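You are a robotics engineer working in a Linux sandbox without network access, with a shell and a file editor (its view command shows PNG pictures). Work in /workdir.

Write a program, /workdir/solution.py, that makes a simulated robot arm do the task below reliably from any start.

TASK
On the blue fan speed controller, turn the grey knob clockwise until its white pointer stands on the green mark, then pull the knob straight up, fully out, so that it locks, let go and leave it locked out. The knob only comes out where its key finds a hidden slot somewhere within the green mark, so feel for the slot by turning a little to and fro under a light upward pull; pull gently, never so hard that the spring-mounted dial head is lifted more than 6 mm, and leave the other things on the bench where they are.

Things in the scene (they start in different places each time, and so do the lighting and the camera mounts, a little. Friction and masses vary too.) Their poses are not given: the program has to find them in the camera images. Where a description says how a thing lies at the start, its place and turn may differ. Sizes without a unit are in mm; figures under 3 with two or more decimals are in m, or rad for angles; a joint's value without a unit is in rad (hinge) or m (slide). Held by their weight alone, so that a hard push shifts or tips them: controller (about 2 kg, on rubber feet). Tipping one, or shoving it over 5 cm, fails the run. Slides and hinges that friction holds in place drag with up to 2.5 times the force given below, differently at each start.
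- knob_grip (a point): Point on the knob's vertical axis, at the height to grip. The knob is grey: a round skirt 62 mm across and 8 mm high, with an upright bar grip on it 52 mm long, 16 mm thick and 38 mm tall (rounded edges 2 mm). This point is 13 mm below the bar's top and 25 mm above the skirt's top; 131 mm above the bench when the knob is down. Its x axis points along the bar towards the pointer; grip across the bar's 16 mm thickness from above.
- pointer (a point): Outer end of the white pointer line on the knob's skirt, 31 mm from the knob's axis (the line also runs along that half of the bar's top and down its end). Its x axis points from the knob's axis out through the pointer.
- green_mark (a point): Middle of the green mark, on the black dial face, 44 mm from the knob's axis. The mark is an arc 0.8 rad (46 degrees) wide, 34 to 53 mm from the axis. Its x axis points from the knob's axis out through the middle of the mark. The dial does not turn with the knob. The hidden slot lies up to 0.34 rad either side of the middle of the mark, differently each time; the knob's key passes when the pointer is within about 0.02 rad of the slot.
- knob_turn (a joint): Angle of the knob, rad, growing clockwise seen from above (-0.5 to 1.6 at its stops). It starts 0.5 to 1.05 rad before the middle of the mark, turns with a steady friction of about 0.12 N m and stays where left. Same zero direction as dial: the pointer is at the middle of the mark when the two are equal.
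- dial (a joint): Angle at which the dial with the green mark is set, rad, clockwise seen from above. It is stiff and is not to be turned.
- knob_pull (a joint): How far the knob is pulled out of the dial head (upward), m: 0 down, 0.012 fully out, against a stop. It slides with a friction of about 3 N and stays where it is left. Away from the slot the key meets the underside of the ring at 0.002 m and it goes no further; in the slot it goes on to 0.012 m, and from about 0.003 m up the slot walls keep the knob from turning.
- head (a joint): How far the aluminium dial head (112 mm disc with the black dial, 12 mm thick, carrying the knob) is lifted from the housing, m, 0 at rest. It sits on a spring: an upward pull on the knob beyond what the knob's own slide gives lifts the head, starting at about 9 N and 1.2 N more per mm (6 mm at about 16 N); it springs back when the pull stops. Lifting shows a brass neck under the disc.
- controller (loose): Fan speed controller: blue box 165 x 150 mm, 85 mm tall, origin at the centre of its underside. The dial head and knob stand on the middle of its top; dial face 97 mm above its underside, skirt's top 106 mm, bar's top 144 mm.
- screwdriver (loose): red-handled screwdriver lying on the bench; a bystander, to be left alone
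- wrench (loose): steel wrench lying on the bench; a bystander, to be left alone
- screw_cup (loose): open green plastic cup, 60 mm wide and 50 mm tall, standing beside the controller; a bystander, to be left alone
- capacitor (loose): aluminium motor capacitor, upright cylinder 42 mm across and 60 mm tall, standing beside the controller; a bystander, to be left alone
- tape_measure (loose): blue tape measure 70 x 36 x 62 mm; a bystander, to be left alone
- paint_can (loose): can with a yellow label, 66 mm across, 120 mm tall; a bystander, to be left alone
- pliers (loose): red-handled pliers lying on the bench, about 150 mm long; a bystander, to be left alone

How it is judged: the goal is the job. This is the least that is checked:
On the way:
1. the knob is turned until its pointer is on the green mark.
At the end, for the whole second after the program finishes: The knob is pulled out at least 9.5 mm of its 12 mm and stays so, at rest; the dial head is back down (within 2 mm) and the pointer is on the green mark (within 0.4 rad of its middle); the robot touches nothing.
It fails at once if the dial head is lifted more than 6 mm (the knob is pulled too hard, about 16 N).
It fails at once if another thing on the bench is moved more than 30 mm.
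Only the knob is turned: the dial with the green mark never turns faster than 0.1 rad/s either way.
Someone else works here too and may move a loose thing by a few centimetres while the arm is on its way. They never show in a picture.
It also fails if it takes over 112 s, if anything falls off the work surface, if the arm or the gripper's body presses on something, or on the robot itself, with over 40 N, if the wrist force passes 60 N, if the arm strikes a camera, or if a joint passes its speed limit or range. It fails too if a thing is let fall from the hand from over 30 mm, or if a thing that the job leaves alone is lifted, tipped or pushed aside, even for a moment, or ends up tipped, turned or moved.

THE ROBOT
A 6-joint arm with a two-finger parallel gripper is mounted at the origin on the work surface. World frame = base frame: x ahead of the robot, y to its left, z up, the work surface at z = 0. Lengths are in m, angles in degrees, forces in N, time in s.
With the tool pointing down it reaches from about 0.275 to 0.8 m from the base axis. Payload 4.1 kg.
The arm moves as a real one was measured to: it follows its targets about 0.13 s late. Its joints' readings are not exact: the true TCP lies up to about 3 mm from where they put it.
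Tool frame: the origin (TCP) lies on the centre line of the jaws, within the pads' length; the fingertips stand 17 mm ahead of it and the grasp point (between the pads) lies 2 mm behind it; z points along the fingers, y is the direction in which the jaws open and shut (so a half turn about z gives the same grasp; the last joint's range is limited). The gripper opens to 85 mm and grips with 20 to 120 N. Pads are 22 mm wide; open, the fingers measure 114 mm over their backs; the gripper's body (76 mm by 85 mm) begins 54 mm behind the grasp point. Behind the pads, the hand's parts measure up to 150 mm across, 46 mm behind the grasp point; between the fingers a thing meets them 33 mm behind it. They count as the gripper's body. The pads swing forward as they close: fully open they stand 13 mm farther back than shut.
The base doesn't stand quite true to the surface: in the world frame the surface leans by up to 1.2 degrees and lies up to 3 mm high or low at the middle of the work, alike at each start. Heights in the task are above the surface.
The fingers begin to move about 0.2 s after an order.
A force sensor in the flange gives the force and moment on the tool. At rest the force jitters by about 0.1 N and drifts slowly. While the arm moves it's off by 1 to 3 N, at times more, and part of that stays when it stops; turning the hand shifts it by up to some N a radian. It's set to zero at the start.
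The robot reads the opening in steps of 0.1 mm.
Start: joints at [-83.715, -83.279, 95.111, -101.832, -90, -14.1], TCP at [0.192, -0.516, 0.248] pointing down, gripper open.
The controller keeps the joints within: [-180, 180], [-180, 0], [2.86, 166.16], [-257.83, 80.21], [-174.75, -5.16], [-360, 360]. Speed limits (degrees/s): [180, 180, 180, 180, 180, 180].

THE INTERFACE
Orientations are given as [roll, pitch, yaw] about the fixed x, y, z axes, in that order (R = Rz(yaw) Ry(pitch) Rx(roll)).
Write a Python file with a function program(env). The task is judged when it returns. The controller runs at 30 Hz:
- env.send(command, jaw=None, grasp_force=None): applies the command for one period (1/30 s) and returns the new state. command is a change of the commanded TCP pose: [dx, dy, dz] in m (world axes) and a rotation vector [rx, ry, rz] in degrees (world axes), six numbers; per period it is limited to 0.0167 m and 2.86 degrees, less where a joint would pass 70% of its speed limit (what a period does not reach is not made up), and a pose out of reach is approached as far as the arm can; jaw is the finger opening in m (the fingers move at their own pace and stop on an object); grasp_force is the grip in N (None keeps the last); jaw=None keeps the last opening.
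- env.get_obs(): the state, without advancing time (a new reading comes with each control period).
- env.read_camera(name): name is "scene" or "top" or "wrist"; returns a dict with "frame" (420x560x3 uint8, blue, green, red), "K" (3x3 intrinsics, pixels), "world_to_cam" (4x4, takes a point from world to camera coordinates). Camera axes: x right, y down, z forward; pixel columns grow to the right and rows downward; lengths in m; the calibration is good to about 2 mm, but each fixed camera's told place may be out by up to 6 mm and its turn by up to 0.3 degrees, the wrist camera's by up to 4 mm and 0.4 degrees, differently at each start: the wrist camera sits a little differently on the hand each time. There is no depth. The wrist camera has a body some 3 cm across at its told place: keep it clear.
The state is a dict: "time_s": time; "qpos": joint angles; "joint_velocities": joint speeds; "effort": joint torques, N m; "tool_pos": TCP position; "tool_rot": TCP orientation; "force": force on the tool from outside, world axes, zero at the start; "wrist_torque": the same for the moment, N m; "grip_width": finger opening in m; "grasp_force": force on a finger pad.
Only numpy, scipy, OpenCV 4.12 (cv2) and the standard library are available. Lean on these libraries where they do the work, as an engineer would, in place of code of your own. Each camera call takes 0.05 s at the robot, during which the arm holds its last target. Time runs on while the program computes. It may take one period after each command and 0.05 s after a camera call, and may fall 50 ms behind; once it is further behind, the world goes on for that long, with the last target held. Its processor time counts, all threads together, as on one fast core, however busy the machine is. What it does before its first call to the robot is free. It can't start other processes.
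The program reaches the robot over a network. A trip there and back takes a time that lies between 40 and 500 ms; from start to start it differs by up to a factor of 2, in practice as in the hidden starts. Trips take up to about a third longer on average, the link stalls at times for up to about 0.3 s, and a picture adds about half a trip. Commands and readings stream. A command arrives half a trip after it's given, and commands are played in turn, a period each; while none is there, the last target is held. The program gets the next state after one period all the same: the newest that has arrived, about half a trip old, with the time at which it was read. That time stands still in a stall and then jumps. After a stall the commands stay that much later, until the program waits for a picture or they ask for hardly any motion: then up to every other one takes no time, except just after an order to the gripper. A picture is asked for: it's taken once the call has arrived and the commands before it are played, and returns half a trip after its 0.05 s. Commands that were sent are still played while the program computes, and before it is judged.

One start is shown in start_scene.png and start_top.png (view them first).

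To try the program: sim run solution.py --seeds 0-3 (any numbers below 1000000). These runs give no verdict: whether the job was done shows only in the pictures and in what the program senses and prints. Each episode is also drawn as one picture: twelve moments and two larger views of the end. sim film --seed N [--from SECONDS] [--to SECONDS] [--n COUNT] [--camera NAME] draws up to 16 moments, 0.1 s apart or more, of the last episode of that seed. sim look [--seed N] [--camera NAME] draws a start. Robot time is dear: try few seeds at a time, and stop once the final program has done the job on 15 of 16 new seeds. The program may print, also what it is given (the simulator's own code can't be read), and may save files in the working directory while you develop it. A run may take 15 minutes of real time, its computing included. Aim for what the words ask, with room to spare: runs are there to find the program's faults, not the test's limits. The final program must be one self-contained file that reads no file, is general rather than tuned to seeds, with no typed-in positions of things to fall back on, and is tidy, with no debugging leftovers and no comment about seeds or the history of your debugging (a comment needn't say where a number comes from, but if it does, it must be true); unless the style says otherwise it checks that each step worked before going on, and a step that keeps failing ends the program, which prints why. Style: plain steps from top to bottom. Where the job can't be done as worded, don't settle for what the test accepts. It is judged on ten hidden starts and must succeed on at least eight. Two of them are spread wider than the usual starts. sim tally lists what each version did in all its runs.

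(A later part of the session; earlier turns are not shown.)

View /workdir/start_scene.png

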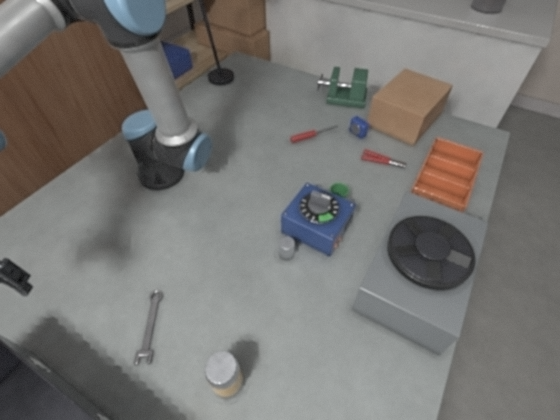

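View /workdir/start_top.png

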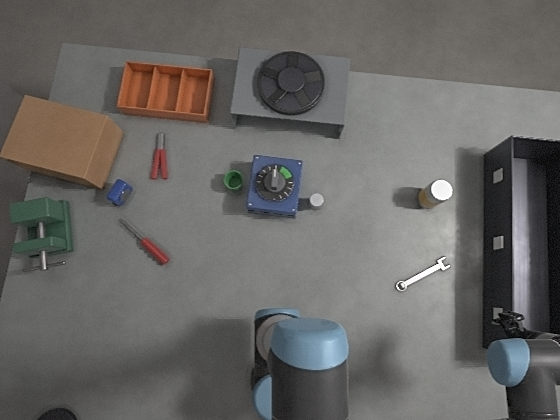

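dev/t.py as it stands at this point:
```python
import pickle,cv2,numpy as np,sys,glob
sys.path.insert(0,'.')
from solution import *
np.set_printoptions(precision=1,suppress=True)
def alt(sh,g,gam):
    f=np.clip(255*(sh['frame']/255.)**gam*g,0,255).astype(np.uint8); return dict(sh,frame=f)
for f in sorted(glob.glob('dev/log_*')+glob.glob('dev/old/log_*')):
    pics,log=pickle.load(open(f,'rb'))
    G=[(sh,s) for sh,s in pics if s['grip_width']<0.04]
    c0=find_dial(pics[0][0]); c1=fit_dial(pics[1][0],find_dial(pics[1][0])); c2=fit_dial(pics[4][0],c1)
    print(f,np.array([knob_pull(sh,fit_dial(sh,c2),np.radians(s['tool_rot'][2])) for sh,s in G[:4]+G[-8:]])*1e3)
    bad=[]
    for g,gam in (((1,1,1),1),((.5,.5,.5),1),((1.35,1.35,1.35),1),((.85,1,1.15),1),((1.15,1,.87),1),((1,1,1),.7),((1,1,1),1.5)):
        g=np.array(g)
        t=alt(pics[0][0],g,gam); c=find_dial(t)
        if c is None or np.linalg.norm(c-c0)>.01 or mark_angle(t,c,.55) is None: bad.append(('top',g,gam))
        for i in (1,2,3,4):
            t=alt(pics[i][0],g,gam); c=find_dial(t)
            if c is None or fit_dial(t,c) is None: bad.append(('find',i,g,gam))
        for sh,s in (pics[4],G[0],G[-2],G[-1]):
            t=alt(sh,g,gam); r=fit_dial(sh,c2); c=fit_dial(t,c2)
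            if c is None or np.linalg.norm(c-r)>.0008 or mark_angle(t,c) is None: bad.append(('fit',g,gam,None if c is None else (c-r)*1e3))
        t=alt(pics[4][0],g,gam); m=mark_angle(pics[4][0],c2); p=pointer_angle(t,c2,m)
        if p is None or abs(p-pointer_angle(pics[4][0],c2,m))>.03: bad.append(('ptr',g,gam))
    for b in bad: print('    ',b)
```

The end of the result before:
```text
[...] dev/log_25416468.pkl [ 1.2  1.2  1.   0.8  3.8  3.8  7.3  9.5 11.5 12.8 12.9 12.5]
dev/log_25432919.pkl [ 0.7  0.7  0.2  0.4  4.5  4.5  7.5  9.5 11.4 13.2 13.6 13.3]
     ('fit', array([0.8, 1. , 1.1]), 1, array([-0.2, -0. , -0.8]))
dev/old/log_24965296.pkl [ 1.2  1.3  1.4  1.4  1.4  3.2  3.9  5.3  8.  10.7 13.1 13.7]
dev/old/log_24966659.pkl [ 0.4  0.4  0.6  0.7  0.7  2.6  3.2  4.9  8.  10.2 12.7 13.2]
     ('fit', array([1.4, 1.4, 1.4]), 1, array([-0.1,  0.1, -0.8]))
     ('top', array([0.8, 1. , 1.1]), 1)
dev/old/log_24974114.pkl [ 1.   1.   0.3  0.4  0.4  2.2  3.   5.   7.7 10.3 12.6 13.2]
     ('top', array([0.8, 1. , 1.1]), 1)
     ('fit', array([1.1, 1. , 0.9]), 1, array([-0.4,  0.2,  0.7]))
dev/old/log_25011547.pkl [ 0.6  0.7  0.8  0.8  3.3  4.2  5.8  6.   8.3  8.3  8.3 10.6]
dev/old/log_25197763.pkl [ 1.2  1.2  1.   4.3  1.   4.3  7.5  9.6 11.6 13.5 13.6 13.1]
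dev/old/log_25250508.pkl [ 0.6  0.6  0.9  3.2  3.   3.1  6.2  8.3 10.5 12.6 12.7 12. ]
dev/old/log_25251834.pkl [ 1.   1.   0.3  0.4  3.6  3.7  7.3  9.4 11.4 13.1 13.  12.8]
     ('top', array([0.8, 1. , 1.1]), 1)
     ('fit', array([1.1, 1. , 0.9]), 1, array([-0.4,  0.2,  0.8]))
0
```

```bash
cd /workdir; cat solution.py; cat > dev/t4.py <<'E'
import pickle,cv2,numpy as np,sys
sys.path.insert(0,'.')
from solution import *
pics,_=pickle.load(open('dev/log_25394125.pkl','rb')); sh=pics[0][0]
print(find_dial(sh))
for g,gam in (((1,1,1),.7),((.85,1,1.15),1)):
    t=dict(sh,frame=np.clip(255*(sh['frame']/255.)**gam*np.array(g),0,255).astype(np.uint8)); c=find_dial(t); print(c, c is not None and mark_angle(t,c,.55))
    hsv=cv2.cvtColor(cv2.blur(t['frame'],(3,3)),cv2.COLOR_BGR2HSV); m=cv2.inRange(cv2.cvtColor(sh['frame'],cv2.COLOR_BGR2HSV),(105,80,40),(125,255,255))>0
    print(np.percentile(hsv[m],[10,50,90],axis=0))
E
python3 dev/t4.py
```

```text
"""Turn the fan controller's knob to the green mark, feel for the slot and pull the knob out.

Lengths are in m and angles in rad, counted anticlockwise from the world's x axis.
The hand always points down. While it holds the knob, its yaw is the pointer's direction.
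"""
import cv2
import numpy as np
from scipy.ndimage import gaussian_filter1d
from scipy.optimize import least_squares

# The controller. Heights other than FACE_Z are above the dial face.
FACE_Z = 0.097
RIM_RADIUS = 0.056
MARK_RADII = (0.034, 0.053)
MARK_WIDTH = 0.8
SKIRT_RADIUS = 0.031
SKIRT_TOP = 0.009
BAR_TOP = 0.047
BAR_THICKNESS = 0.016
KNOB_TRAVEL = 0.012
USUAL_LEAD = 0.78           # the pointer starts about this far anticlockwise of the mark

# Heights of the TCP above the dial face.
SURVEY_HEIGHT = 0.18
HOVER_HEIGHT = 0.10
GRIP_HEIGHT = 0.035

# Gripping and searching.
JAW_OPEN = 0.085
JAW_CLEAR = 0.032
GRIP_FORCE = 60.0           # N
YIELD_GAIN = 0.00012        # m/s of sideways give per N m of bending moment at the wrist
SEARCH_SPAN = 0.365         # either side of the middle of the mark
SEARCH_STEP = 0.028         # less than the 0.04 rad over which the key passes
SEARCH_RATE = 0.085         # rad/s
TORQUE_LIMIT = 0.5          # N m: more than this means that the key is against a slot wall
GIVE_UP_TIME = 95.0         # s

# Lifts of the hand from where it gripped. Arm and fingers give about 1.3 mm before the head rises.
LIGHT_LIFT = 0.0031         # the key lies lightly against the ring
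LIGHT_SAG = 0.0003          # that pull, some 4 N, bends the arm down this far
TUG_LIFT = 0.0050           # the head is lifted about 1.5 mm, unless the key enters the slot
LIFT_STEP = 0.002           # one step too many leaves the head well short of its 6 mm
HEAD_TAUT = 0.001           # a head lifted this far shows that the knob goes no further
PULL_LIMIT = 13.0           # N: never lift further against more than this

RATE = 30                   # control periods per second
TRIES = 4


class StepFailed(Exception):
    """A step did not work; the message says why."""


# ---------------------------------------------------------------- geometry

def wrap(angle):
    return (angle + np.pi) % (2 * np.pi) - np.pi


def up(height):
    return np.array([0.0, 0.0, height])


def heading(angle):
    """Horizontal unit vector(s) at the given angle(s)."""
    return np.stack([np.cos(angle), np.sin(angle), np.zeros_like(angle)], axis=-1)


def polar_grid(centre, angles, radii):
    """World points around a centre: a row per angle, a column per radius."""
    return centre + heading(angles)[:, None, :] * radii[None, :, None]


def camera_place(shot):
    return np.linalg.inv(shot["world_to_cam"])[:3, 3]


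def onto_plane(shot, pixels, z):
    """World points at height z that are seen at the given pixels."""
    rays = np.c_[pixels, np.ones(len(pixels))] @ np.linalg.inv(shot["K"]).T @ shot["world_to_cam"][:3, :3]
    eye = camera_place(shot)
    return eye + rays * ((z - eye[2]) / rays[:, 2:])


def sample(shot, image, points):
    """Values of a float image at a grid of world points; NaN outside the picture."""
    seen = (points @ shot["world_to_cam"][:3, :3].T + shot["world_to_cam"][:3, 3]) @ shot["K"].T
    pixels = (seen[..., :2] / seen[..., 2:]).astype(np.float32)
    return cv2.remap(image, pixels, None, cv2.INTER_LINEAR, borderValue=np.nan)


def fit_circle(origin, angles, radii):
    """Robust circle through points given in polar form. Returns its centre, radius and the residuals."""
    points = (origin + heading(angles) * radii[:, None])[:, :2]
    fit = least_squares(lambda circle: np.linalg.norm(points - circle[:2], axis=1) - circle[2],
                        [*origin[:2], np.median(radii)], loss="cauchy", f_scale=0.0003, x_scale=0.001)
    return np.array([*fit.x[:2], origin[2]]), fit.x[2], fit.fun


# ---------------------------------------------------------------- seeing

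def find_dial(shot):
    """Rough dial centre: a dial-sized hollow in a blue patch with some green in it, or None."""
    hsv = cv2.cvtColor(cv2.blur(shot["frame"], (3, 3)), cv2.COLOR_BGR2HSV)
    green = cv2.inRange(hsv, (40, 60, 50), (85, 255, 255))
    for least_saturation in (55, 85, 115, 30):
        blue = cv2.inRange(hsv, (100, least_saturation, 35), (128, 255, 255))
        patches, _ = cv2.findContours(blue, cv2.RETR_EXTERNAL, cv2.CHAIN_APPROX_SIMPLE)
        for patch in sorted(patches, key=cv2.contourArea, reverse=True)[:8]:
            hull = cv2.fillConvexPoly(np.zeros_like(blue), cv2.convexHull(patch), 255)
            _, radius, _, (u, v) = cv2.minMaxLoc(cv2.distanceTransform(hull & ~blue, cv2.DIST_L2, 5))
            centre, edge = onto_plane(shot, [(u, v), (u + radius, v)], FACE_Z)
            if not 0.7 < np.linalg.norm(edge - centre) / RIM_RADIUS < 1.3:
                continue
            disc = cv2.circle(np.zeros_like(blue), (u, v), int(radius), 255, cv2.FILLED)
            if 0.02 < cv2.countNonZero(disc & green) / cv2.countNonZero(disc) < 0.2:
                return centre
    return None


def fit_dial(shot, centre):
    """Exact centre of the dial face from its rim against the blue box, or None.

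    The rim's apparent size gives the height.
    """
    frame = shot["frame"].astype(np.float32)
    blueness = frame[..., 0] - frame[..., 2]
    angles = np.linspace(-np.pi, np.pi, 240, endpoint=False)
    eye, step, enough = camera_place(shot), 0.00025, 70
    for reach in (0.012, 0.005, 0.004):
        radii = RIM_RADIUS + np.arange(-reach, reach, step)
        profiles = sample(shot, blueness, polar_grid(centre, angles, radii))
        inside, outside = profiles[:, :4].mean(axis=1), profiles[:, -4:].mean(axis=1)
        good = np.isfinite(profiles).all(axis=1) & (outside - inside > 15) & (inside < 0.4 * outside)
        if good.sum() < enough:
            return None
        level = (profiles[good] - inside[good, None]) / (outside - inside)[good, None]
        edge = radii[0] + step * (np.clip(1.5 - 2 * level, 0, 1).sum(axis=1) - 0.5)
        middle, radius, residuals = fit_circle(centre, angles[good], edge)
        centre = eye + (middle - eye) * RIM_RADIUS / radius
    round_enough = np.sum(np.abs(residuals) < 0.0006) >= enough
    return centre if round_enough and abs(centre[2] - FACE_Z) < 0.025 else None


def mark_angle(shot, centre, width_tolerance=0.12):
    """Direction of the middle of the green mark, or None if it does not show at its width."""
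    frame = shot["frame"].astype(np.float32)
    greenness = frame[..., 1] - np.maximum(frame[..., 0], frame[..., 2])
    angles, step = np.linspace(-np.pi, np.pi, 1440, endpoint=False, retstep=True)
    radii = np.linspace(MARK_RADII[0] + 0.005, MARK_RADII[1] - 0.005, 8)
    profile = np.nan_to_num(sample(shot, greenness, polar_grid(centre, angles, radii))).mean(axis=1)
    green = angles[profile > max(10, 0.5 * np.percentile(profile, 95))]
    green = green[np.abs(wrap(green - np.angle(np.exp(1j * green).sum()))) < 0.7 * MARK_WIDTH]
    if abs(len(green) * step - MARK_WIDTH) > width_tolerance:
        return None
    return np.angle(np.exp(1j * green).sum())


def line_contrast(shot, centre, angles, radii):
    """How much whiter radial lines are than the strips beside them, on a polar grid."""
    whiteness = shot["frame"].min(axis=2).astype(np.float32)
    lines = polar_grid(centre, angles, radii)
    sideways = heading(angles + np.pi / 2)[:, None, :]
    middle, left, right = (np.mean([sample(shot, whiteness, lines + sideways * (strip + spread))
                                    for spread in (-0.0015, 0, 0.0015)], axis=0)
                           for strip in (0, 0.005, -0.005))
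    return np.nan_to_num(middle - np.maximum(left, right))


def pointer_angle(shot, centre, mark):
    """Direction of the white line on the knob's skirt and bar, or None."""
    angles = mark + np.radians(np.arange(-30, 110, 0.5))
    score = (line_contrast(shot, centre + up(SKIRT_TOP), angles, np.linspace(0.0275, 0.030, 4)).mean(axis=1)
             + line_contrast(shot, centre + up(BAR_TOP), angles, np.linspace(0.008, 0.022, 12)).mean(axis=1))
    if score.max() < 15:
        return None
    near_best = np.abs(angles - angles[score.argmax()]) < 0.15
    return angles[near_best & (score > 0.6 * score.max())].mean()


def knob_pull(shot, centre, pointer):
    """How far the knob stands out of the dial head, from the apparent width of its skirt."""
    plane = centre + up(SKIRT_TOP + KNOB_TRAVEL / 2)
    brightness = np.log(shot["frame"].mean(axis=2, dtype=np.float32) + 10)
    radii = SKIRT_RADIUS + np.arange(-0.004, 0.004, 0.00005)
    flanks = np.radians(np.arange(60, 100))
    angles = pointer + np.r_[flanks, -flanks]
    profiles = np.nan_to_num(sample(shot, brightness, polar_grid(plane, angles, radii)))
    edge = radii[gaussian_filter1d(profiles, 6, order=1).argmin(axis=1)]
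    _, radius, _ = fit_circle(plane, angles, edge)
    eye = camera_place(shot)
    return eye[2] + (plane[2] - eye[2]) * SKIRT_RADIUS / radius - centre[2] - SKIRT_TOP


# ---------------------------------------------------------------- the arm

class Arm:
    """Keeps the commanded position and yaw, and the latest state."""

    def __init__(self, env):
        self.env = env
        self.state = env.get_obs()
        self.pos = np.array(self.state["tool_pos"], dtype=float)
        self.yaw = np.radians(self.state["tool_rot"][2])
        self.free_wrench = np.zeros(6)
        self.holding = False

    def load(self):
        """Force and moment on the tool, less what the sensor showed with the hand free."""
        return np.r_[self.state["force"], self.state["wrist_torque"]] - self.free_wrench

    def step(self, shift=(0.0, 0.0, 0.0), turn=0.0, **gripper):
        """One control period. While holding, the hand gives way to sideways loads."""
        if self.holding:
            moment_x, moment_y = np.clip(self.load()[3:5], -2, 2)
            shift = shift + np.array([-moment_y, moment_x, 0.0]) * YIELD_GAIN / RATE
        self.pos = self.pos + shift
        self.yaw += turn
        self.state = self.env.send([*shift, 0.0, 0.0, np.degrees(turn)], **gripper)

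    def wait(self, seconds, **gripper):
        for _ in range(round(seconds * RATE)):
            self.step(**gripper)

    def move(self, pos=None, yaw=None, speed=0.35, turn_rate=1.3, least_time=0.45):
        """Smooth straight move; speed and turn_rate are the peak values."""
        shift = np.zeros(3) if pos is None else pos - self.pos
        turn = 0.0 if yaw is None else yaw - self.yaw
        seconds = max(np.pi / 2 * max(np.linalg.norm(shift) / speed, abs(turn) / turn_rate), least_time)
        for share in np.diff(1 - np.cos(np.linspace(0, np.pi, int(seconds * RATE) + 2))) / 2:
            self.step(shift * share, turn * share)

    def move_to_height(self, z):
        self.move(self.pos + up(z - self.pos[2]), speed=0.015, least_time=0.2)

    def look(self, settle=0.35):
        """Wrist picture once the arm has come to rest. It also lets the readings catch up."""
        self.wait(settle)
        shot = self.env.read_camera("wrist")
        self.state = self.env.get_obs()
        return shot

    def mean_load(self):
        loads = []
        for _ in range(5):
            self.step()
            loads.append(self.load())
        return np.mean(loads, axis=0)

    def nearest_yaw(self, angle):
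        return self.yaw + wrap(angle - self.yaw)


def see_dial(arm, near):
    """A wrist picture and the dial centre in it, as the camera's told place puts it."""
    for _ in range(TRIES):
        shot = arm.look()
        centre = fit_dial(shot, near)
        if centre is None and not arm.holding:
            rough = find_dial(shot)
            centre = None if rough is None else fit_dial(shot, rough)
            if centre is None:
                arm.move(arm.pos + up(0.06), speed=0.15)
        if centre is not None:
            return shot, centre
    raise StepFailed("the wrist camera does not find the dial")


def true_centre(arm, seen, camera_error):
    """The dial centre with the wrist camera's error, which turns with the hand, taken out."""
    error = camera_error * np.exp(1j * arm.yaw)
    return seen - [error.real, error.imag, 0.0]


# ---------------------------------------------------------------- the steps

def find_controller(env):
    """Rough dial centre and mark direction from a fixed camera."""
    for camera in ("top", "scene") * 2:
        shot = env.read_camera(camera)
        centre = find_dial(shot)
        mark = None if centre is None else mark_angle(shot, centre, width_tolerance=0.55)
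        if mark is not None:
            return centre, mark
    raise StepFailed("the fixed cameras do not show the controller's dial")


def calibrate_camera(arm, centre, mark):
    """Go over the dial and view it from three yaws.

    Returns the dial centre and the wrist camera's sideways error (x + iy at yaw zero).
    """
    outward = np.arctan2(centre[1], centre[0])
    yaws = outward + wrap(mark + USUAL_LEAD - outward) - np.radians([90, 45, 0])
    arm.move(centre + up(SURVEY_HEIGHT), yaws[0])
    _, centre = see_dial(arm, centre)
    for _ in range(TRIES):
        views, above = [], centre + up(HOVER_HEIGHT)
        for yaw in yaws:
            arm.move(above, yaw)
            _, centre = see_dial(arm, centre)
            views.append(complex(*centre[:2]))
        model = np.c_[np.ones(3), np.exp(1j * yaws)]
        fit = np.linalg.lstsq(model, views, rcond=None)[0]
        if np.abs(model @ fit - views).max() < 0.001 and abs(fit[1]) < 0.012:
            return true_centre(arm, centre, fit[1]), fit[1]
        yaws = yaws[::-1]
    raise StepFailed("the views of the dial do not agree")


def line_up(arm, centre, camera_error):
    """Hover over the knob's axis with the hand along the pointer. Returns the dial centre."""
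    for _ in range(2 * TRIES):
        shot, seen = see_dial(arm, centre)
        centre = true_centre(arm, seen, camera_error)
        mark = mark_angle(shot, seen, width_tolerance=0.55)
        if mark is None:
            continue
        pointer = pointer_angle(shot, seen, mark)
        yaw = arm.nearest_yaw(mark + USUAL_LEAD if pointer is None else pointer)
        above = centre + up(HOVER_HEIGHT)
        lined_up = np.linalg.norm(above - arm.pos) < 0.003 and abs(yaw - arm.yaw) < 0.06
        arm.move(above, yaw, speed=0.15)
        if lined_up and pointer is not None:
            return centre
    raise StepFailed("could not line the hand up with the white pointer")


def grip_knob(arm, centre, camera_error):
    """Come down around the bar and close on it. Returns the dial centre."""
    for _ in range(TRIES):
        centre = line_up(arm, centre, camera_error)
        arm.move(centre + up(GRIP_HEIGHT), speed=0.08)
        _, seen = see_dial(arm, centre)
        miss = true_centre(arm, seen, camera_error) + up(GRIP_HEIGHT) - arm.pos
        if np.linalg.norm(miss) < 0.003:
            arm.free_wrench += arm.mean_load()
            arm.wait(1.3, jaw=0.0, grasp_force=GRIP_FORCE)
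            for _ in range(TRIES):
                arm.look()
                if abs(arm.state["grip_width"] - BAR_THICKNESS) < 0.003:
                    arm.holding = True
                    return centre
            arm.wait(1.2, jaw=JAW_OPEN)
        arm.move(np.array([*arm.pos[:2], centre[2] + HOVER_HEIGHT]), speed=0.1)
    raise StepFailed("could not grip the knob's bar")


def see_mark(arm, centre):
    """A wrist picture, the dial centre in it and the yaw that puts the pointer mid-mark."""
    for _ in range(TRIES):
        shot, seen = see_dial(arm, centre)
        mark = mark_angle(shot, seen)
        if mark is not None:
            return shot, seen, arm.nearest_yaw(mark)
    raise StepFailed("the wrist camera does not find the green mark")


def turn_to_mark(arm, centre):
    """Turn clockwise onto the near end of the mark."""
    _, _, mark = see_mark(arm, centre)
    for lead in (SEARCH_SPAN + 0.05, SEARCH_SPAN):
        arm.move(yaw=mark + lead, turn_rate=0.35, least_time=0.3)
        shot, seen, mark = see_mark(arm, centre)
    pointer = pointer_angle(shot, seen, mark)
    if pointer is not None and abs(pointer - arm.yaw) > 0.15:
        raise StepFailed("the knob does not turn with the hand")
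    if abs(mark + SEARCH_SPAN - arm.yaw) > 0.04:
        raise StepFailed("the pointer does not reach the green mark")


def turn_a_step(arm, direction):
    periods = round(SEARCH_STEP / SEARCH_RATE * RATE)
    for _ in range(periods):
        arm.step(turn=direction * SEARCH_STEP / periods)


def tug(arm, grip_z):
    """Pull briefly and ease back to the light pull. Returns the pull and the arm's sag that remain.

    If the key has entered the slot, the knob stays up and both fall sharply.
    """
    arm.move_to_height(grip_z + TUG_LIFT)
    arm.wait(0.15)
    arm.move_to_height(grip_z + LIGHT_LIFT)
    arm.look(settle=0.25)
    return -arm.load()[2], arm.pos[2] - arm.state["tool_pos"][2]


def draw_up(arm, head_down, grip_z):
    """Lift in small steps until the head starts to follow. Returns the hand's lift less the head's."""
    for lift in TUG_LIFT + LIFT_STEP * np.arange(1, 8):
        arm.move_to_height(grip_z + lift)
        _, seen = see_dial(arm, head_down)
        head = seen[2] - head_down[2]
        if head > HEAD_TAUT or -arm.load()[2] > PULL_LIMIT:
            return lift - head
    raise StepFailed("the fingers slip on the knob")


def pull_out(arm, centre):
    """Feel along the mark, to and fro, until the key enters the slot, and draw the knob out.

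    The hand turns only under the light pull: under the full tug the controller's feet hold
    little more than the knob's friction. Returns the dial centre as seen with the head down.
    """
    first_z = grip_z = arm.pos[2]
    mark, direction = arm.yaw - SEARCH_SPAN, -1
    last_pull, last_sag = -np.inf, LIGHT_SAG
    while arm.state["time_s"] < GIVE_UP_TIME:
        pull, sag = tug(arm, grip_z)
        slack = last_sag - sag > 0.0002 or last_pull - pull > 4.5 or sag < LIGHT_SAG / 4
        if slack or abs(arm.load()[5]) > TORQUE_LIMIT:
            _, head_down = see_dial(arm, centre)
            travel = draw_up(arm, head_down, grip_z)
            if travel > KNOB_TRAVEL:
                arm.move_to_height(grip_z + travel - 0.001)
                return head_down
            arm.move_to_height(grip_z + LIGHT_LIFT)
        last_pull, last_sag = pull, sag
        # The pads creep a little with each tug; keep the light pull as it was.
        grip_z = np.clip(grip_z + 0.5 * (LIGHT_SAG - sag), first_z - 0.0005, first_z + 0.0012)
        if direction * (arm.yaw - mark) > SEARCH_SPAN - SEARCH_STEP / 2:
            _, _, mark = see_mark(arm, centre)
            direction = np.sign(mark - arm.yaw)
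        turn_a_step(arm, direction)
    raise StepFailed("no slot was found within the green mark in time")


def let_go(arm):
    arm.wait(0.4)
    arm.holding = False
    arm.wait(0.9, jaw=JAW_CLEAR)


def check_result(arm, head_down):
    """With the fingers open, see that the knob stays out, the head is down and the pointer on the mark."""
    shot, seen, mark = see_mark(arm, head_down)
    knob_out = knob_pull(shot, seen, arm.yaw)
    head = seen[2] - head_down[2]
    report = (f"knob out {knob_out * 1000:.1f} mm, head up {head * 1000:.1f} mm, "
              f"pointer {mark - arm.yaw:+.2f} rad from the middle of the mark")
    if knob_out < 0.0095 or head > 0.002 or abs(mark - arm.yaw) > MARK_WIDTH / 2:
        raise StepFailed("the knob is not locked out: " + report)
    return report


def program(env):
    arm = Arm(env)
    try:
        centre, mark = find_controller(env)
        centre, camera_error = calibrate_camera(arm, centre, mark)
        centre = grip_knob(arm, centre, camera_error)
        turn_to_mark(arm, centre)
        head_down = pull_out(arm, centre)
        let_go(arm)
        print("Done:", check_result(arm, head_down))
    except StepFailed as failure:
        print("Stopped:", failure)
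        if arm.holding:
            let_go(arm)
    arm.move(arm.pos + up(0.06), speed=0.12)
[0.58216947 0.2792913  0.097     ]
[0.57987921 0.25889405 0.097     ] -0.021816615649929063
[[109.  57. 122.]
 [111.  62. 146.]
 [112.  95. 157.]]
None False
[[114.  15.  76.]
 [116.  23.  98.]
 [120.  77. 108.]]
```

```bash
cd /workdir; python3 - <<'E'
s=open('/workdir/solution.py').read()
s=s.replace('''"""Turn clockwise onto the near end of the mark."""''','''"""Turn clockwise onto the near end of the mark. Returns what knob_pull reads with the knob down."""''')
s=s.replace('''        raise StepFailed("the pointer does not reach the green mark")
''','''        raise StepFailed("the pointer does not reach the green mark")
    return knob_pull(shot, seen, arm.yaw)
''')
s=s.replace("def check_result(arm, head_down)","def check_result(arm, head_down, knob_down)").replace("knob_out = knob_pull(shot, seen, arm.yaw)","knob_out = knob_pull(shot, seen, arm.yaw) - knob_down")
s=s.replace("        turn_to_mark(arm, centre)\n","        knob_down = turn_to_mark(arm, centre)\n").replace("check_result(arm, head_down))","check_result(arm, head_down, knob_down))")
s=s.replace("# that pull, some 4 N, bends","# that pull, some 3 N, bends")
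s=s.replace("    green = green[np.abs(wrap(","    green = green[np.abs(wrap(")
open('/workdir/solution.py','w').write(s)
E
cat > dev/t5.py <<'E'
import pickle,numpy as np,sys,glob
sys.path.insert(0,'.')
from solution import *
rng=np.random.default_rng(0); n=[0,0,0]
for f in glob.glob('dev/log_*')+glob.glob('dev/old/log_*'):
    pics,_=pickle.load(open(f,'rb'))
    for sh,s in pics[1:8]:
        if s['grip_width']<0.08: continue
        c=fit_dial(sh,find_dial(sh))
        for k in range(12):
            r=fit_dial(sh,c+heading(rng.uniform(0,6.3))*rng.uniform(.008,.05))
            n[0 if r is None else 1 if np.linalg.norm(r-c)<.0007 else 2]+=1
print('none/right/wrong',n)
E
python3 dev/t5.py
for N in 3 7; do cat solution.py > dev/shift$N.py; cat >> dev/shift$N.py <<E

def program(env):
    class Shifted:
        n=0
        send=staticmethod(env.send); get_obs=staticmethod(env.get_obs)
        def read_camera(s,name):
            r=dict(env.read_camera(name)); s.n+=1
            if s.n<=$N:
                T=np.eye(4); T[:2,3]=(0.028,0.021); r['world_to_cam']=r['world_to_cam']@T
            o=env.get_obs(); print(s.n,round(o['time_s'],1),np.round(o['tool_pos'],4),round(o['tool_rot'][2]))
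            return r
    e=Shifted(); arm=Arm(e)
    c,m=find_controller(e); c,err=calibrate_camera(arm,c,m); c=grip_knob(arm,c,err)
    print('gripped',c,err,arm.load().round(2)); let_go(arm)
E
sim run dev/shift$N.py --seeds 10; done
```

```text
seed 10: ran (28.26 s)
  peaks (forces smoothed over 0.04 s; joint_speed as a share of its limit): {'wrist_N': 4.38, 'joint_speed': 0.4}
  printed:
    1 0.4 [ 0.1916 -0.5155  0.2483] -70
    2 3.8 [ 0.5658 -0.1342  0.277 ] -106
    3 5.3 [ 0.5703 -0.1292  0.196 ] -106
    4 7.2 [ 0.5703 -0.1292  0.196 ] -61
    5 9.2 [ 0.5703 -0.1292  0.196 ] -16
    6 10.6 [ 0.5921 -0.107   0.1953] -16
    7 12.6 [ 0.592  -0.107   0.1953] -61
    8 14.5 [ 0.592  -0.107   0.1953] -106
    9 15.5 [ 0.592  -0.107   0.1953] -106
    10 18.6 [ 0.595  -0.1106  0.1955] -7
    11 20.0 [ 0.5951 -0.1106  0.1962] -11
    12 22.8 [ 0.595  -0.1107  0.1311] -11
    13 25.2 [ 0.5951 -0.1104  0.1312] -11
    gripped [ 0.59499401 -0.11069135  0.09604745] (-0.0035385209331927694+0.002418278320102457j) [-0.43  2.93  2.81  0.58  0.18 -0.13]
seed 10 drawn, picture: /workdir/pics/film_17_10.png
1 run
seed 10: ran (26.12 s)
  peaks (forces smoothed over 0.04 s; joint_speed as a share of its limit): {'wrist_N': 4.97, 'joint_speed': 0.39}
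  printed:
    1 0.4 [ 0.1916 -0.5155  0.2483] -70
    2 3.8 [ 0.5658 -0.1342  0.277 ] -106
    3 5.3 [ 0.5703 -0.1292  0.196 ] -106
    4 7.2 [ 0.5703 -0.1292  0.196 ] -61
    5 9.2 [ 0.5703 -0.1292  0.196 ] -16
    6 10.1 [ 0.5703 -0.1292  0.196 ] -16
    7 11.6 [ 0.5666 -0.1315  0.1953] -10
    8 14.4 [ 0.5665 -0.1316  0.1302] -10
    9 16.4 [ 0.5665 -0.1316  0.1952] -10
    10 17.9 [ 0.5945 -0.1106  0.1952] -10
    11 20.7 [ 0.5948 -0.1108  0.1311] -11
    12 23.1 [ 0.5949 -0.1105  0.1313] -11
    gripped [ 0.59482344 -0.11080211  0.09608668] (-0.003376863238718799+0.0026783856004127717j) [-0.26  3.41  2.12  0.7   0.17 -0.13]
seed 10 drawn, picture: /workdir/pics/film_18_10.png
1 run
Traceback (most recent call last):
  File "/workdir/dev/t5.py", line 9, in <module>
    c=fit_dial(sh,find_dial(sh))
  File "/workdir/solution.py", line 133, in fit_dial
    profiles = sample(shot, blueness, polar_grid(centre, angles, radii))
                                      ~~~~~~~~~~^^^^^^^^^^^^^^^^^^^^^^^
  File "/workdir/solution.py", line 72, in polar_grid
    return centre + heading(angles)[:, None, :] * radii[None, :, None]
           ~~~~~~~^~~~~~~~~~~~~~~~~~~~~~~~~~~~~~~~~~~~~~~~~~~~~~~~~~~~
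TypeError: unsupported operand type(s) for +: 'NoneType' and 'float'
```

```bash
cd /workdir; sed -i 's/        c=fit_dial(sh,find_dial(sh))/        c=find_dial(sh)\n        if c is None: print("no rough at z",s["tool_pos"][2].round(3)); continue\n        c=fit_dial(sh,c)/' dev/t5.py; python3 dev/t5.py; sim run solution.py --seeds 100-103
```

```text
no rough at z 0.129
no rough at z 0.127
no rough at z 0.129
none/right/wrong [522, 330, 0]
seed 100: ran (66.37 s)
  peaks (forces smoothed over 0.04 s; joint_speed as a share of its limit): {'wrist_N': 11.53, 'joint_speed': 0.41}
  printed:
    Done: knob out 11.7 mm, head up 0.2 mm, pointer +0.18 rad from the middle of the mark
seed 101: ran (70.56 s)
  peaks (forces smoothed over 0.04 s; joint_speed as a share of its limit): {'wrist_N': 11.19, 'joint_speed': 0.39}
  printed:
    Done: knob out 11.3 mm, head up -0.3 mm, pointer +0.24 rad from the middle of the mark
seed 102: ran (68.83 s)
  peaks (forces smoothed over 0.04 s; joint_speed as a share of its limit): {'wrist_N': 11.67, 'joint_speed': 0.39}
  printed:
    Done: knob out 12.5 mm, head up 0.1 mm, pointer +0.27 rad from the middle of the mark
seed 103: ran (49.76 s)
  peaks (forces smoothed over 0.04 s; joint_speed as a share of its limit): {'wrist_N': 11.33, 'joint_speed': 0.39}
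  printed:
    Done: knob out 11.9 mm, head up -0.1 mm, pointer -0.17 rad from the middle of the mark
seed 100 drawn, picture: /workdir/pics/film_22_100.png
seed 101 drawn, picture: /workdir/pics/film_22_101.png
seed 102 drawn, picture: /workdir/pics/film_22_102.png
seed 103 drawn, picture: /workdir/pics/film_22_103.png
4 run
```

View /workdir/pics/film_22_102.png

```bash
cd /workdir; sim run solution.py --seeds 104-109
```

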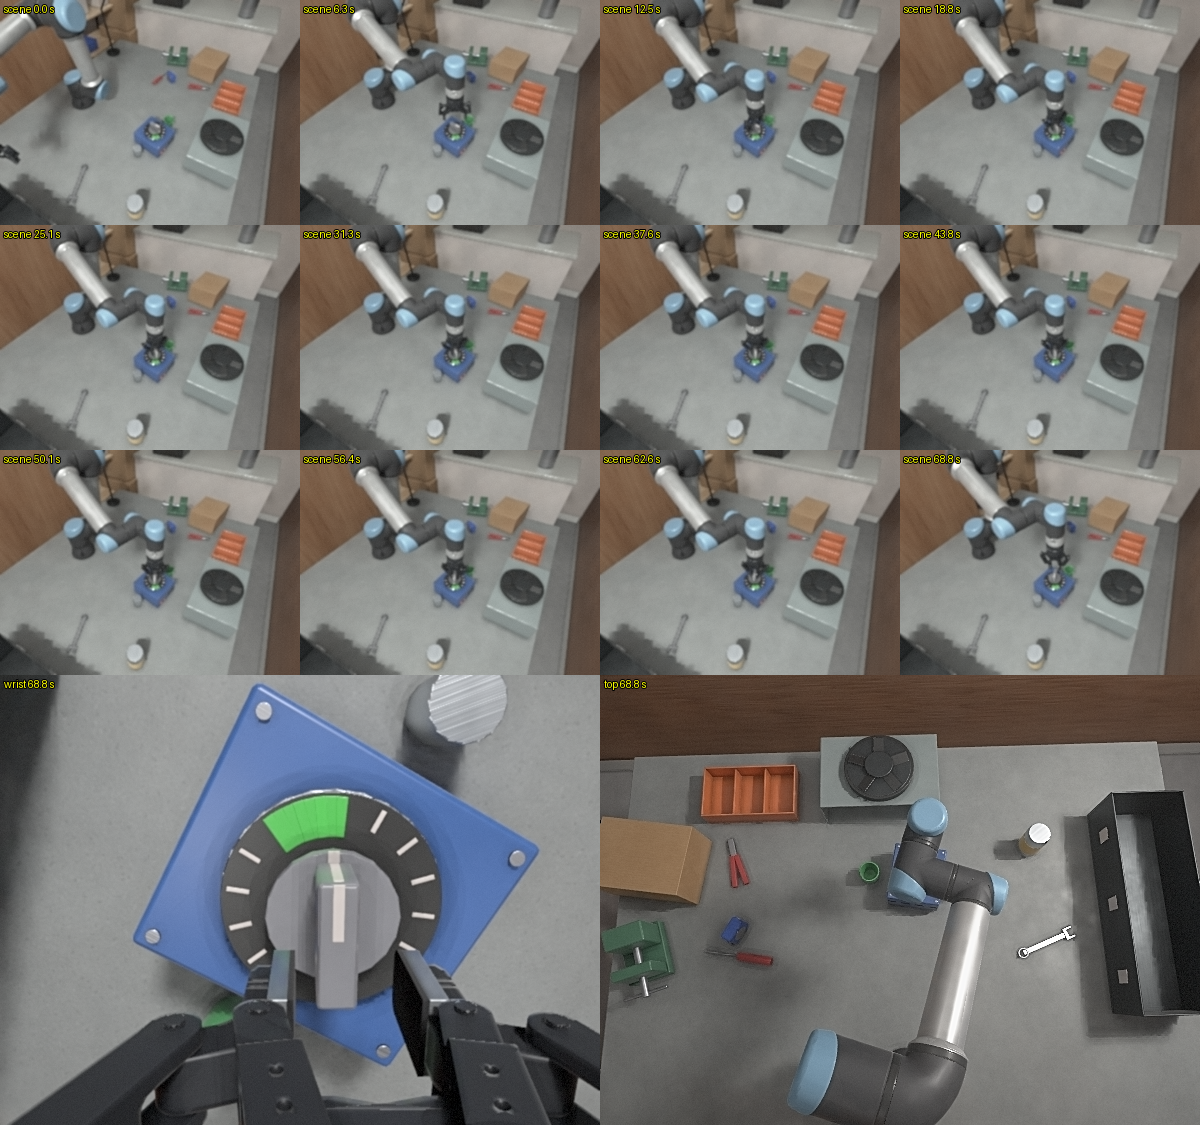

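```text
seed 104: ran (62.41 s)
  peaks (forces smoothed over 0.04 s; joint_speed as a share of its limit): {'wrist_N': 11.49, 'joint_speed': 0.39}
  printed:
    Done: knob out 12.0 mm, head up 0.1 mm, pointer +0.16 rad from the middle of the mark
seed 105: ran (76.87 s)
  peaks (forces smoothed over 0.04 s; joint_speed as a share of its limit): {'wrist_N': 11.5, 'joint_speed': 0.39}
  printed:
    Done: knob out 11.4 mm, head up -0.1 mm, pointer +0.27 rad from the middle of the mark
seed 106: ran (50.09 s)
  peaks (forces smoothed over 0.04 s; joint_speed as a share of its limit): {'wrist_N': 11.2, 'joint_speed': 0.39}
  printed:
    Done: knob out 12.3 mm, head up 0.2 mm, pointer -0.13 rad from the middle of the mark
seed 107: ran (51.47 s)
  peaks (forces smoothed over 0.04 s; joint_speed as a share of its limit): {'wrist_N': 11.43, 'joint_speed': 0.39}
  printed:
    Done: knob out 11.7 mm, head up -0.3 mm, pointer -0.05 rad from the middle of the mark
seed 108: ran (55.59 s)
  peaks (forces smoothed over 0.04 s; joint_speed as a share of its limit): {'wrist_N': 11.45, 'joint_speed': 0.39}
  printed:
    Done: knob out 12.2 mm, head up -0.2 mm, pointer -0.02 rad from the middle of the mark
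seed 109: ran (43.31 s)
  peaks (forces smoothed over 0.04 s; joint_speed as a share of its limit): {'wrist_N': 11.28, 'joint_speed': 0.39}
  printed:
    Done: knob out 12.5 mm, head up -0.0 mm, pointer -0.25 rad from the middle of the mark
seed 104 drawn, picture: /workdir/pics/film_28_104.png
seed 105 drawn, picture: /workdir/pics/film_28_105.png
seed 106 drawn, picture: /workdir/pics/film_28_106.png
seed 107 drawn, picture: /workdir/pics/film_28_107.png
seed 108 drawn, picture: /workdir/pics/film_28_108.png
seed 109 drawn, picture: /workdir/pics/film_28_109.png
6 run
```

```bash
cd /workdir; sim run solution.py --seeds 110-115; sim tally; python3 - <<'E'
import cv2,glob,numpy as np
T=[]
for s in range(100,116):
    im=cv2.imread(glob.glob(f'pics/film_*_{s}.png')[0])
    a=im[0:225,0:300]; b=im[450:675,900:1200]; w=cv2.resize(im[675:,:600],(300,225),interpolation=cv2.INTER_AREA)
    t=np.hstack([a[:,50:275],b[:,50:275],w[:,50:275]]).copy(); cv2.putText(t,str(s),(5,215),0,.6,(0,255,255),2); T.append(t)
T+= [T[0]*0]*2
cv2.imwrite('dev/t.png',np.vstack([np.hstack(T[i:i+3]) for i in range(0,18,3)]))
E
```

View /workdir/dev/t.png

```text
seed 110: ran (37.84 s)
  peaks (forces smoothed over 0.04 s; joint_speed as a share of its limit): {'wrist_N': 11.13, 'joint_speed': 0.39}
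  printed:
    Done: knob out 11.9 mm, head up 0.2 mm, pointer -0.31 rad from the middle of the mark
seed 111: ran (73.07 s)
  peaks (forces smoothed over 0.04 s; joint_speed as a share of its limit): {'wrist_N': 11.45, 'joint_speed': 0.39}
  printed:
    Done: knob out 11.9 mm, head up -0.2 mm, pointer +0.21 rad from the middle of the mark
seed 112: ran (71.91 s)
  peaks (forces smoothed over 0.04 s; joint_speed as a share of its limit): {'wrist_N': 11.17, 'joint_speed': 0.39}
  printed:
    Done: knob out 11.9 mm, head up -0.0 mm, pointer +0.21 rad from the middle of the mark
seed 113: ran (57.13 s)
  peaks (forces smoothed over 0.04 s; joint_speed as a share of its limit): {'wrist_N': 11.64, 'joint_speed': 0.39}
  printed:
    Done: knob out 12.4 mm, head up -0.1 mm, pointer -0.02 rad from the middle of the mark
seed 114: ran (52.93 s)
  peaks (forces smoothed over 0.04 s; joint_speed as a share of its limit): {'wrist_N': 11.87, 'joint_speed': 0.39}
  printed:
    Done: knob out 12.0 mm, head up -0.1 mm, pointer -0.05 rad from the middle of the mark
seed 115: ran (60.98 s)
  peaks (forces smoothed over 0.04 s; joint_speed as a share of its limit): {'wrist_N': 11.5, 'joint_speed': 0.39}
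  printed:
    Done: knob out 11.9 mm, head up -0.1 mm, pointer +0.09 rad from the middle of the mark
seed 110 drawn, picture: /workdir/pics/film_34_110.png
seed 111 drawn, picture: /workdir/pics/film_34_111.png
seed 112 drawn, picture: /workdir/pics/film_34_112.png
seed 113 drawn, picture: /workdir/pics/film_34_113.png
seed 114 drawn, picture: /workdir/pics/film_34_114.png
seed 115 drawn, picture: /workdir/pics/film_34_115.png
6 run
version 1, dev/probe.py: 1 runs, on seeds 1; peak wrist force 0 N, highest fall 0 mm, largest shift of a thing to be left alone 0 mm
version 2, dev/probe2.py: 2 runs, on seeds 1-2; peak wrist force 1 N, highest fall 0 mm, largest shift of a thing to be left alone 0 mm
version 3, dev/run.py: 2 runs, on seeds 1-2; peak wrist force 11 N, highest fall 0 mm, largest shift of a thing to be left alone 0 mm
version 4, dev/run.py: 4 runs, on seeds 3-6; peak wrist force 11 N, highest fall 0 mm, largest shift of a thing to be left alone 0 mm
version 5, dev/run.py: 3 runs, on seeds 4,6-7; peak wrist force 13 N, highest fall 0 mm, largest shift of a thing to be left alone 0 mm
version 6, dev/run.py: 4 runs, on seeds 6,8-10; peak wrist force 12 N, highest fall 0 mm, largest shift of a thing to be left alone 0 mm
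version 7, dev/shift3.py: 1 runs, on seeds 10; peak wrist force 4 N, highest fall 0 mm, largest shift of a thing to be left alone 0 mm
version 8, dev/shift7.py: 1 runs, on seeds 10; peak wrist force 5 N, highest fall 0 mm, largest shift of a thing to be left alone 0 mm
version 9, solution.py as it stands: 16 runs, on seeds 100-115; peak wrist force 12 N, highest fall 0 mm, largest shift of a thing to be left alone 0 mm
```

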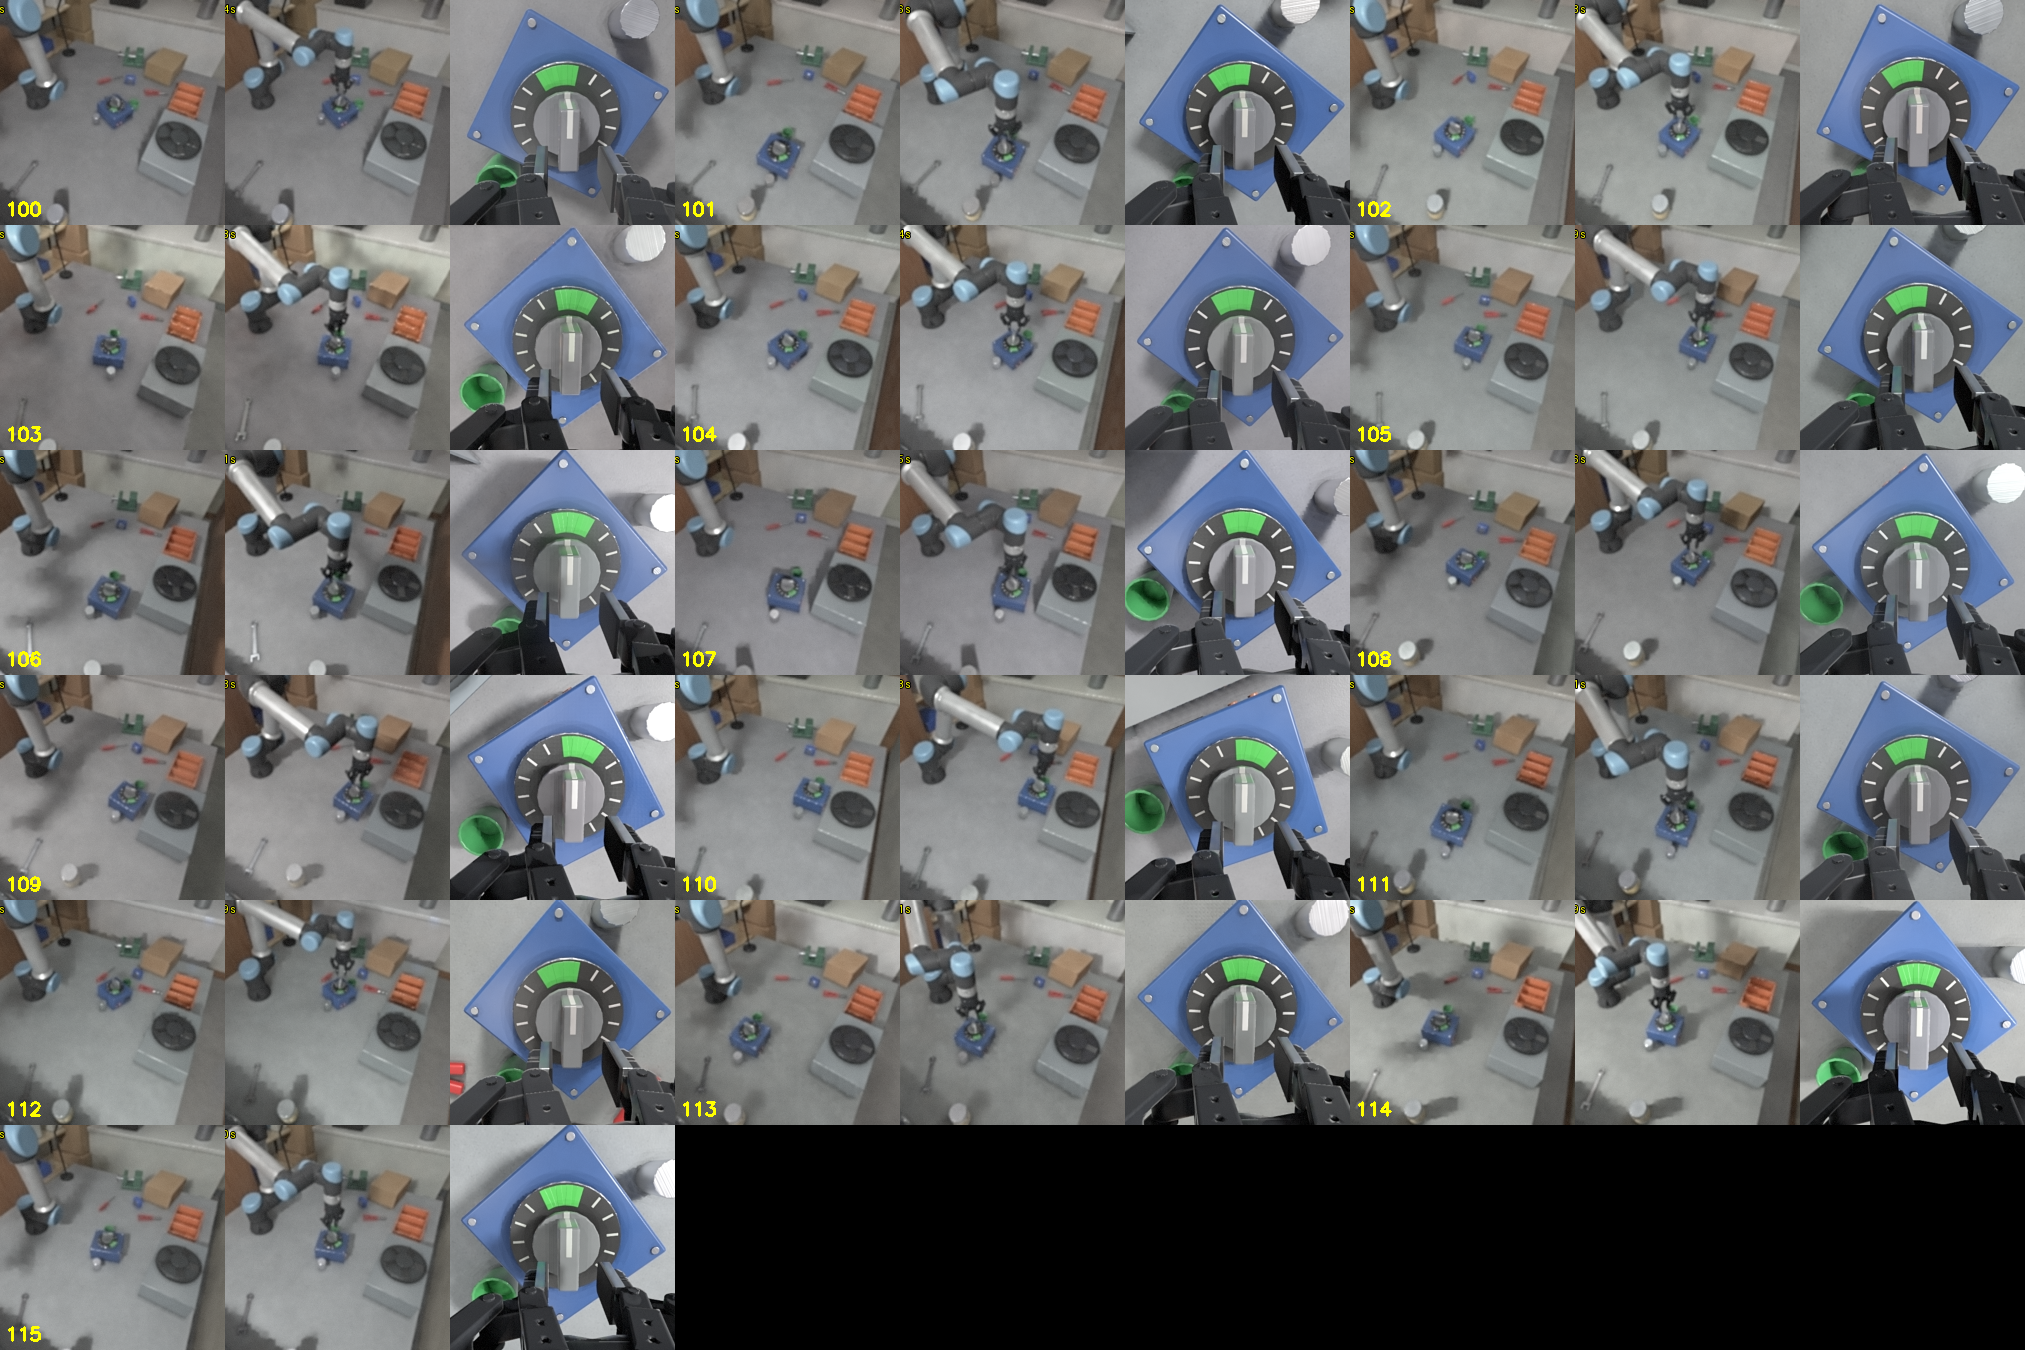

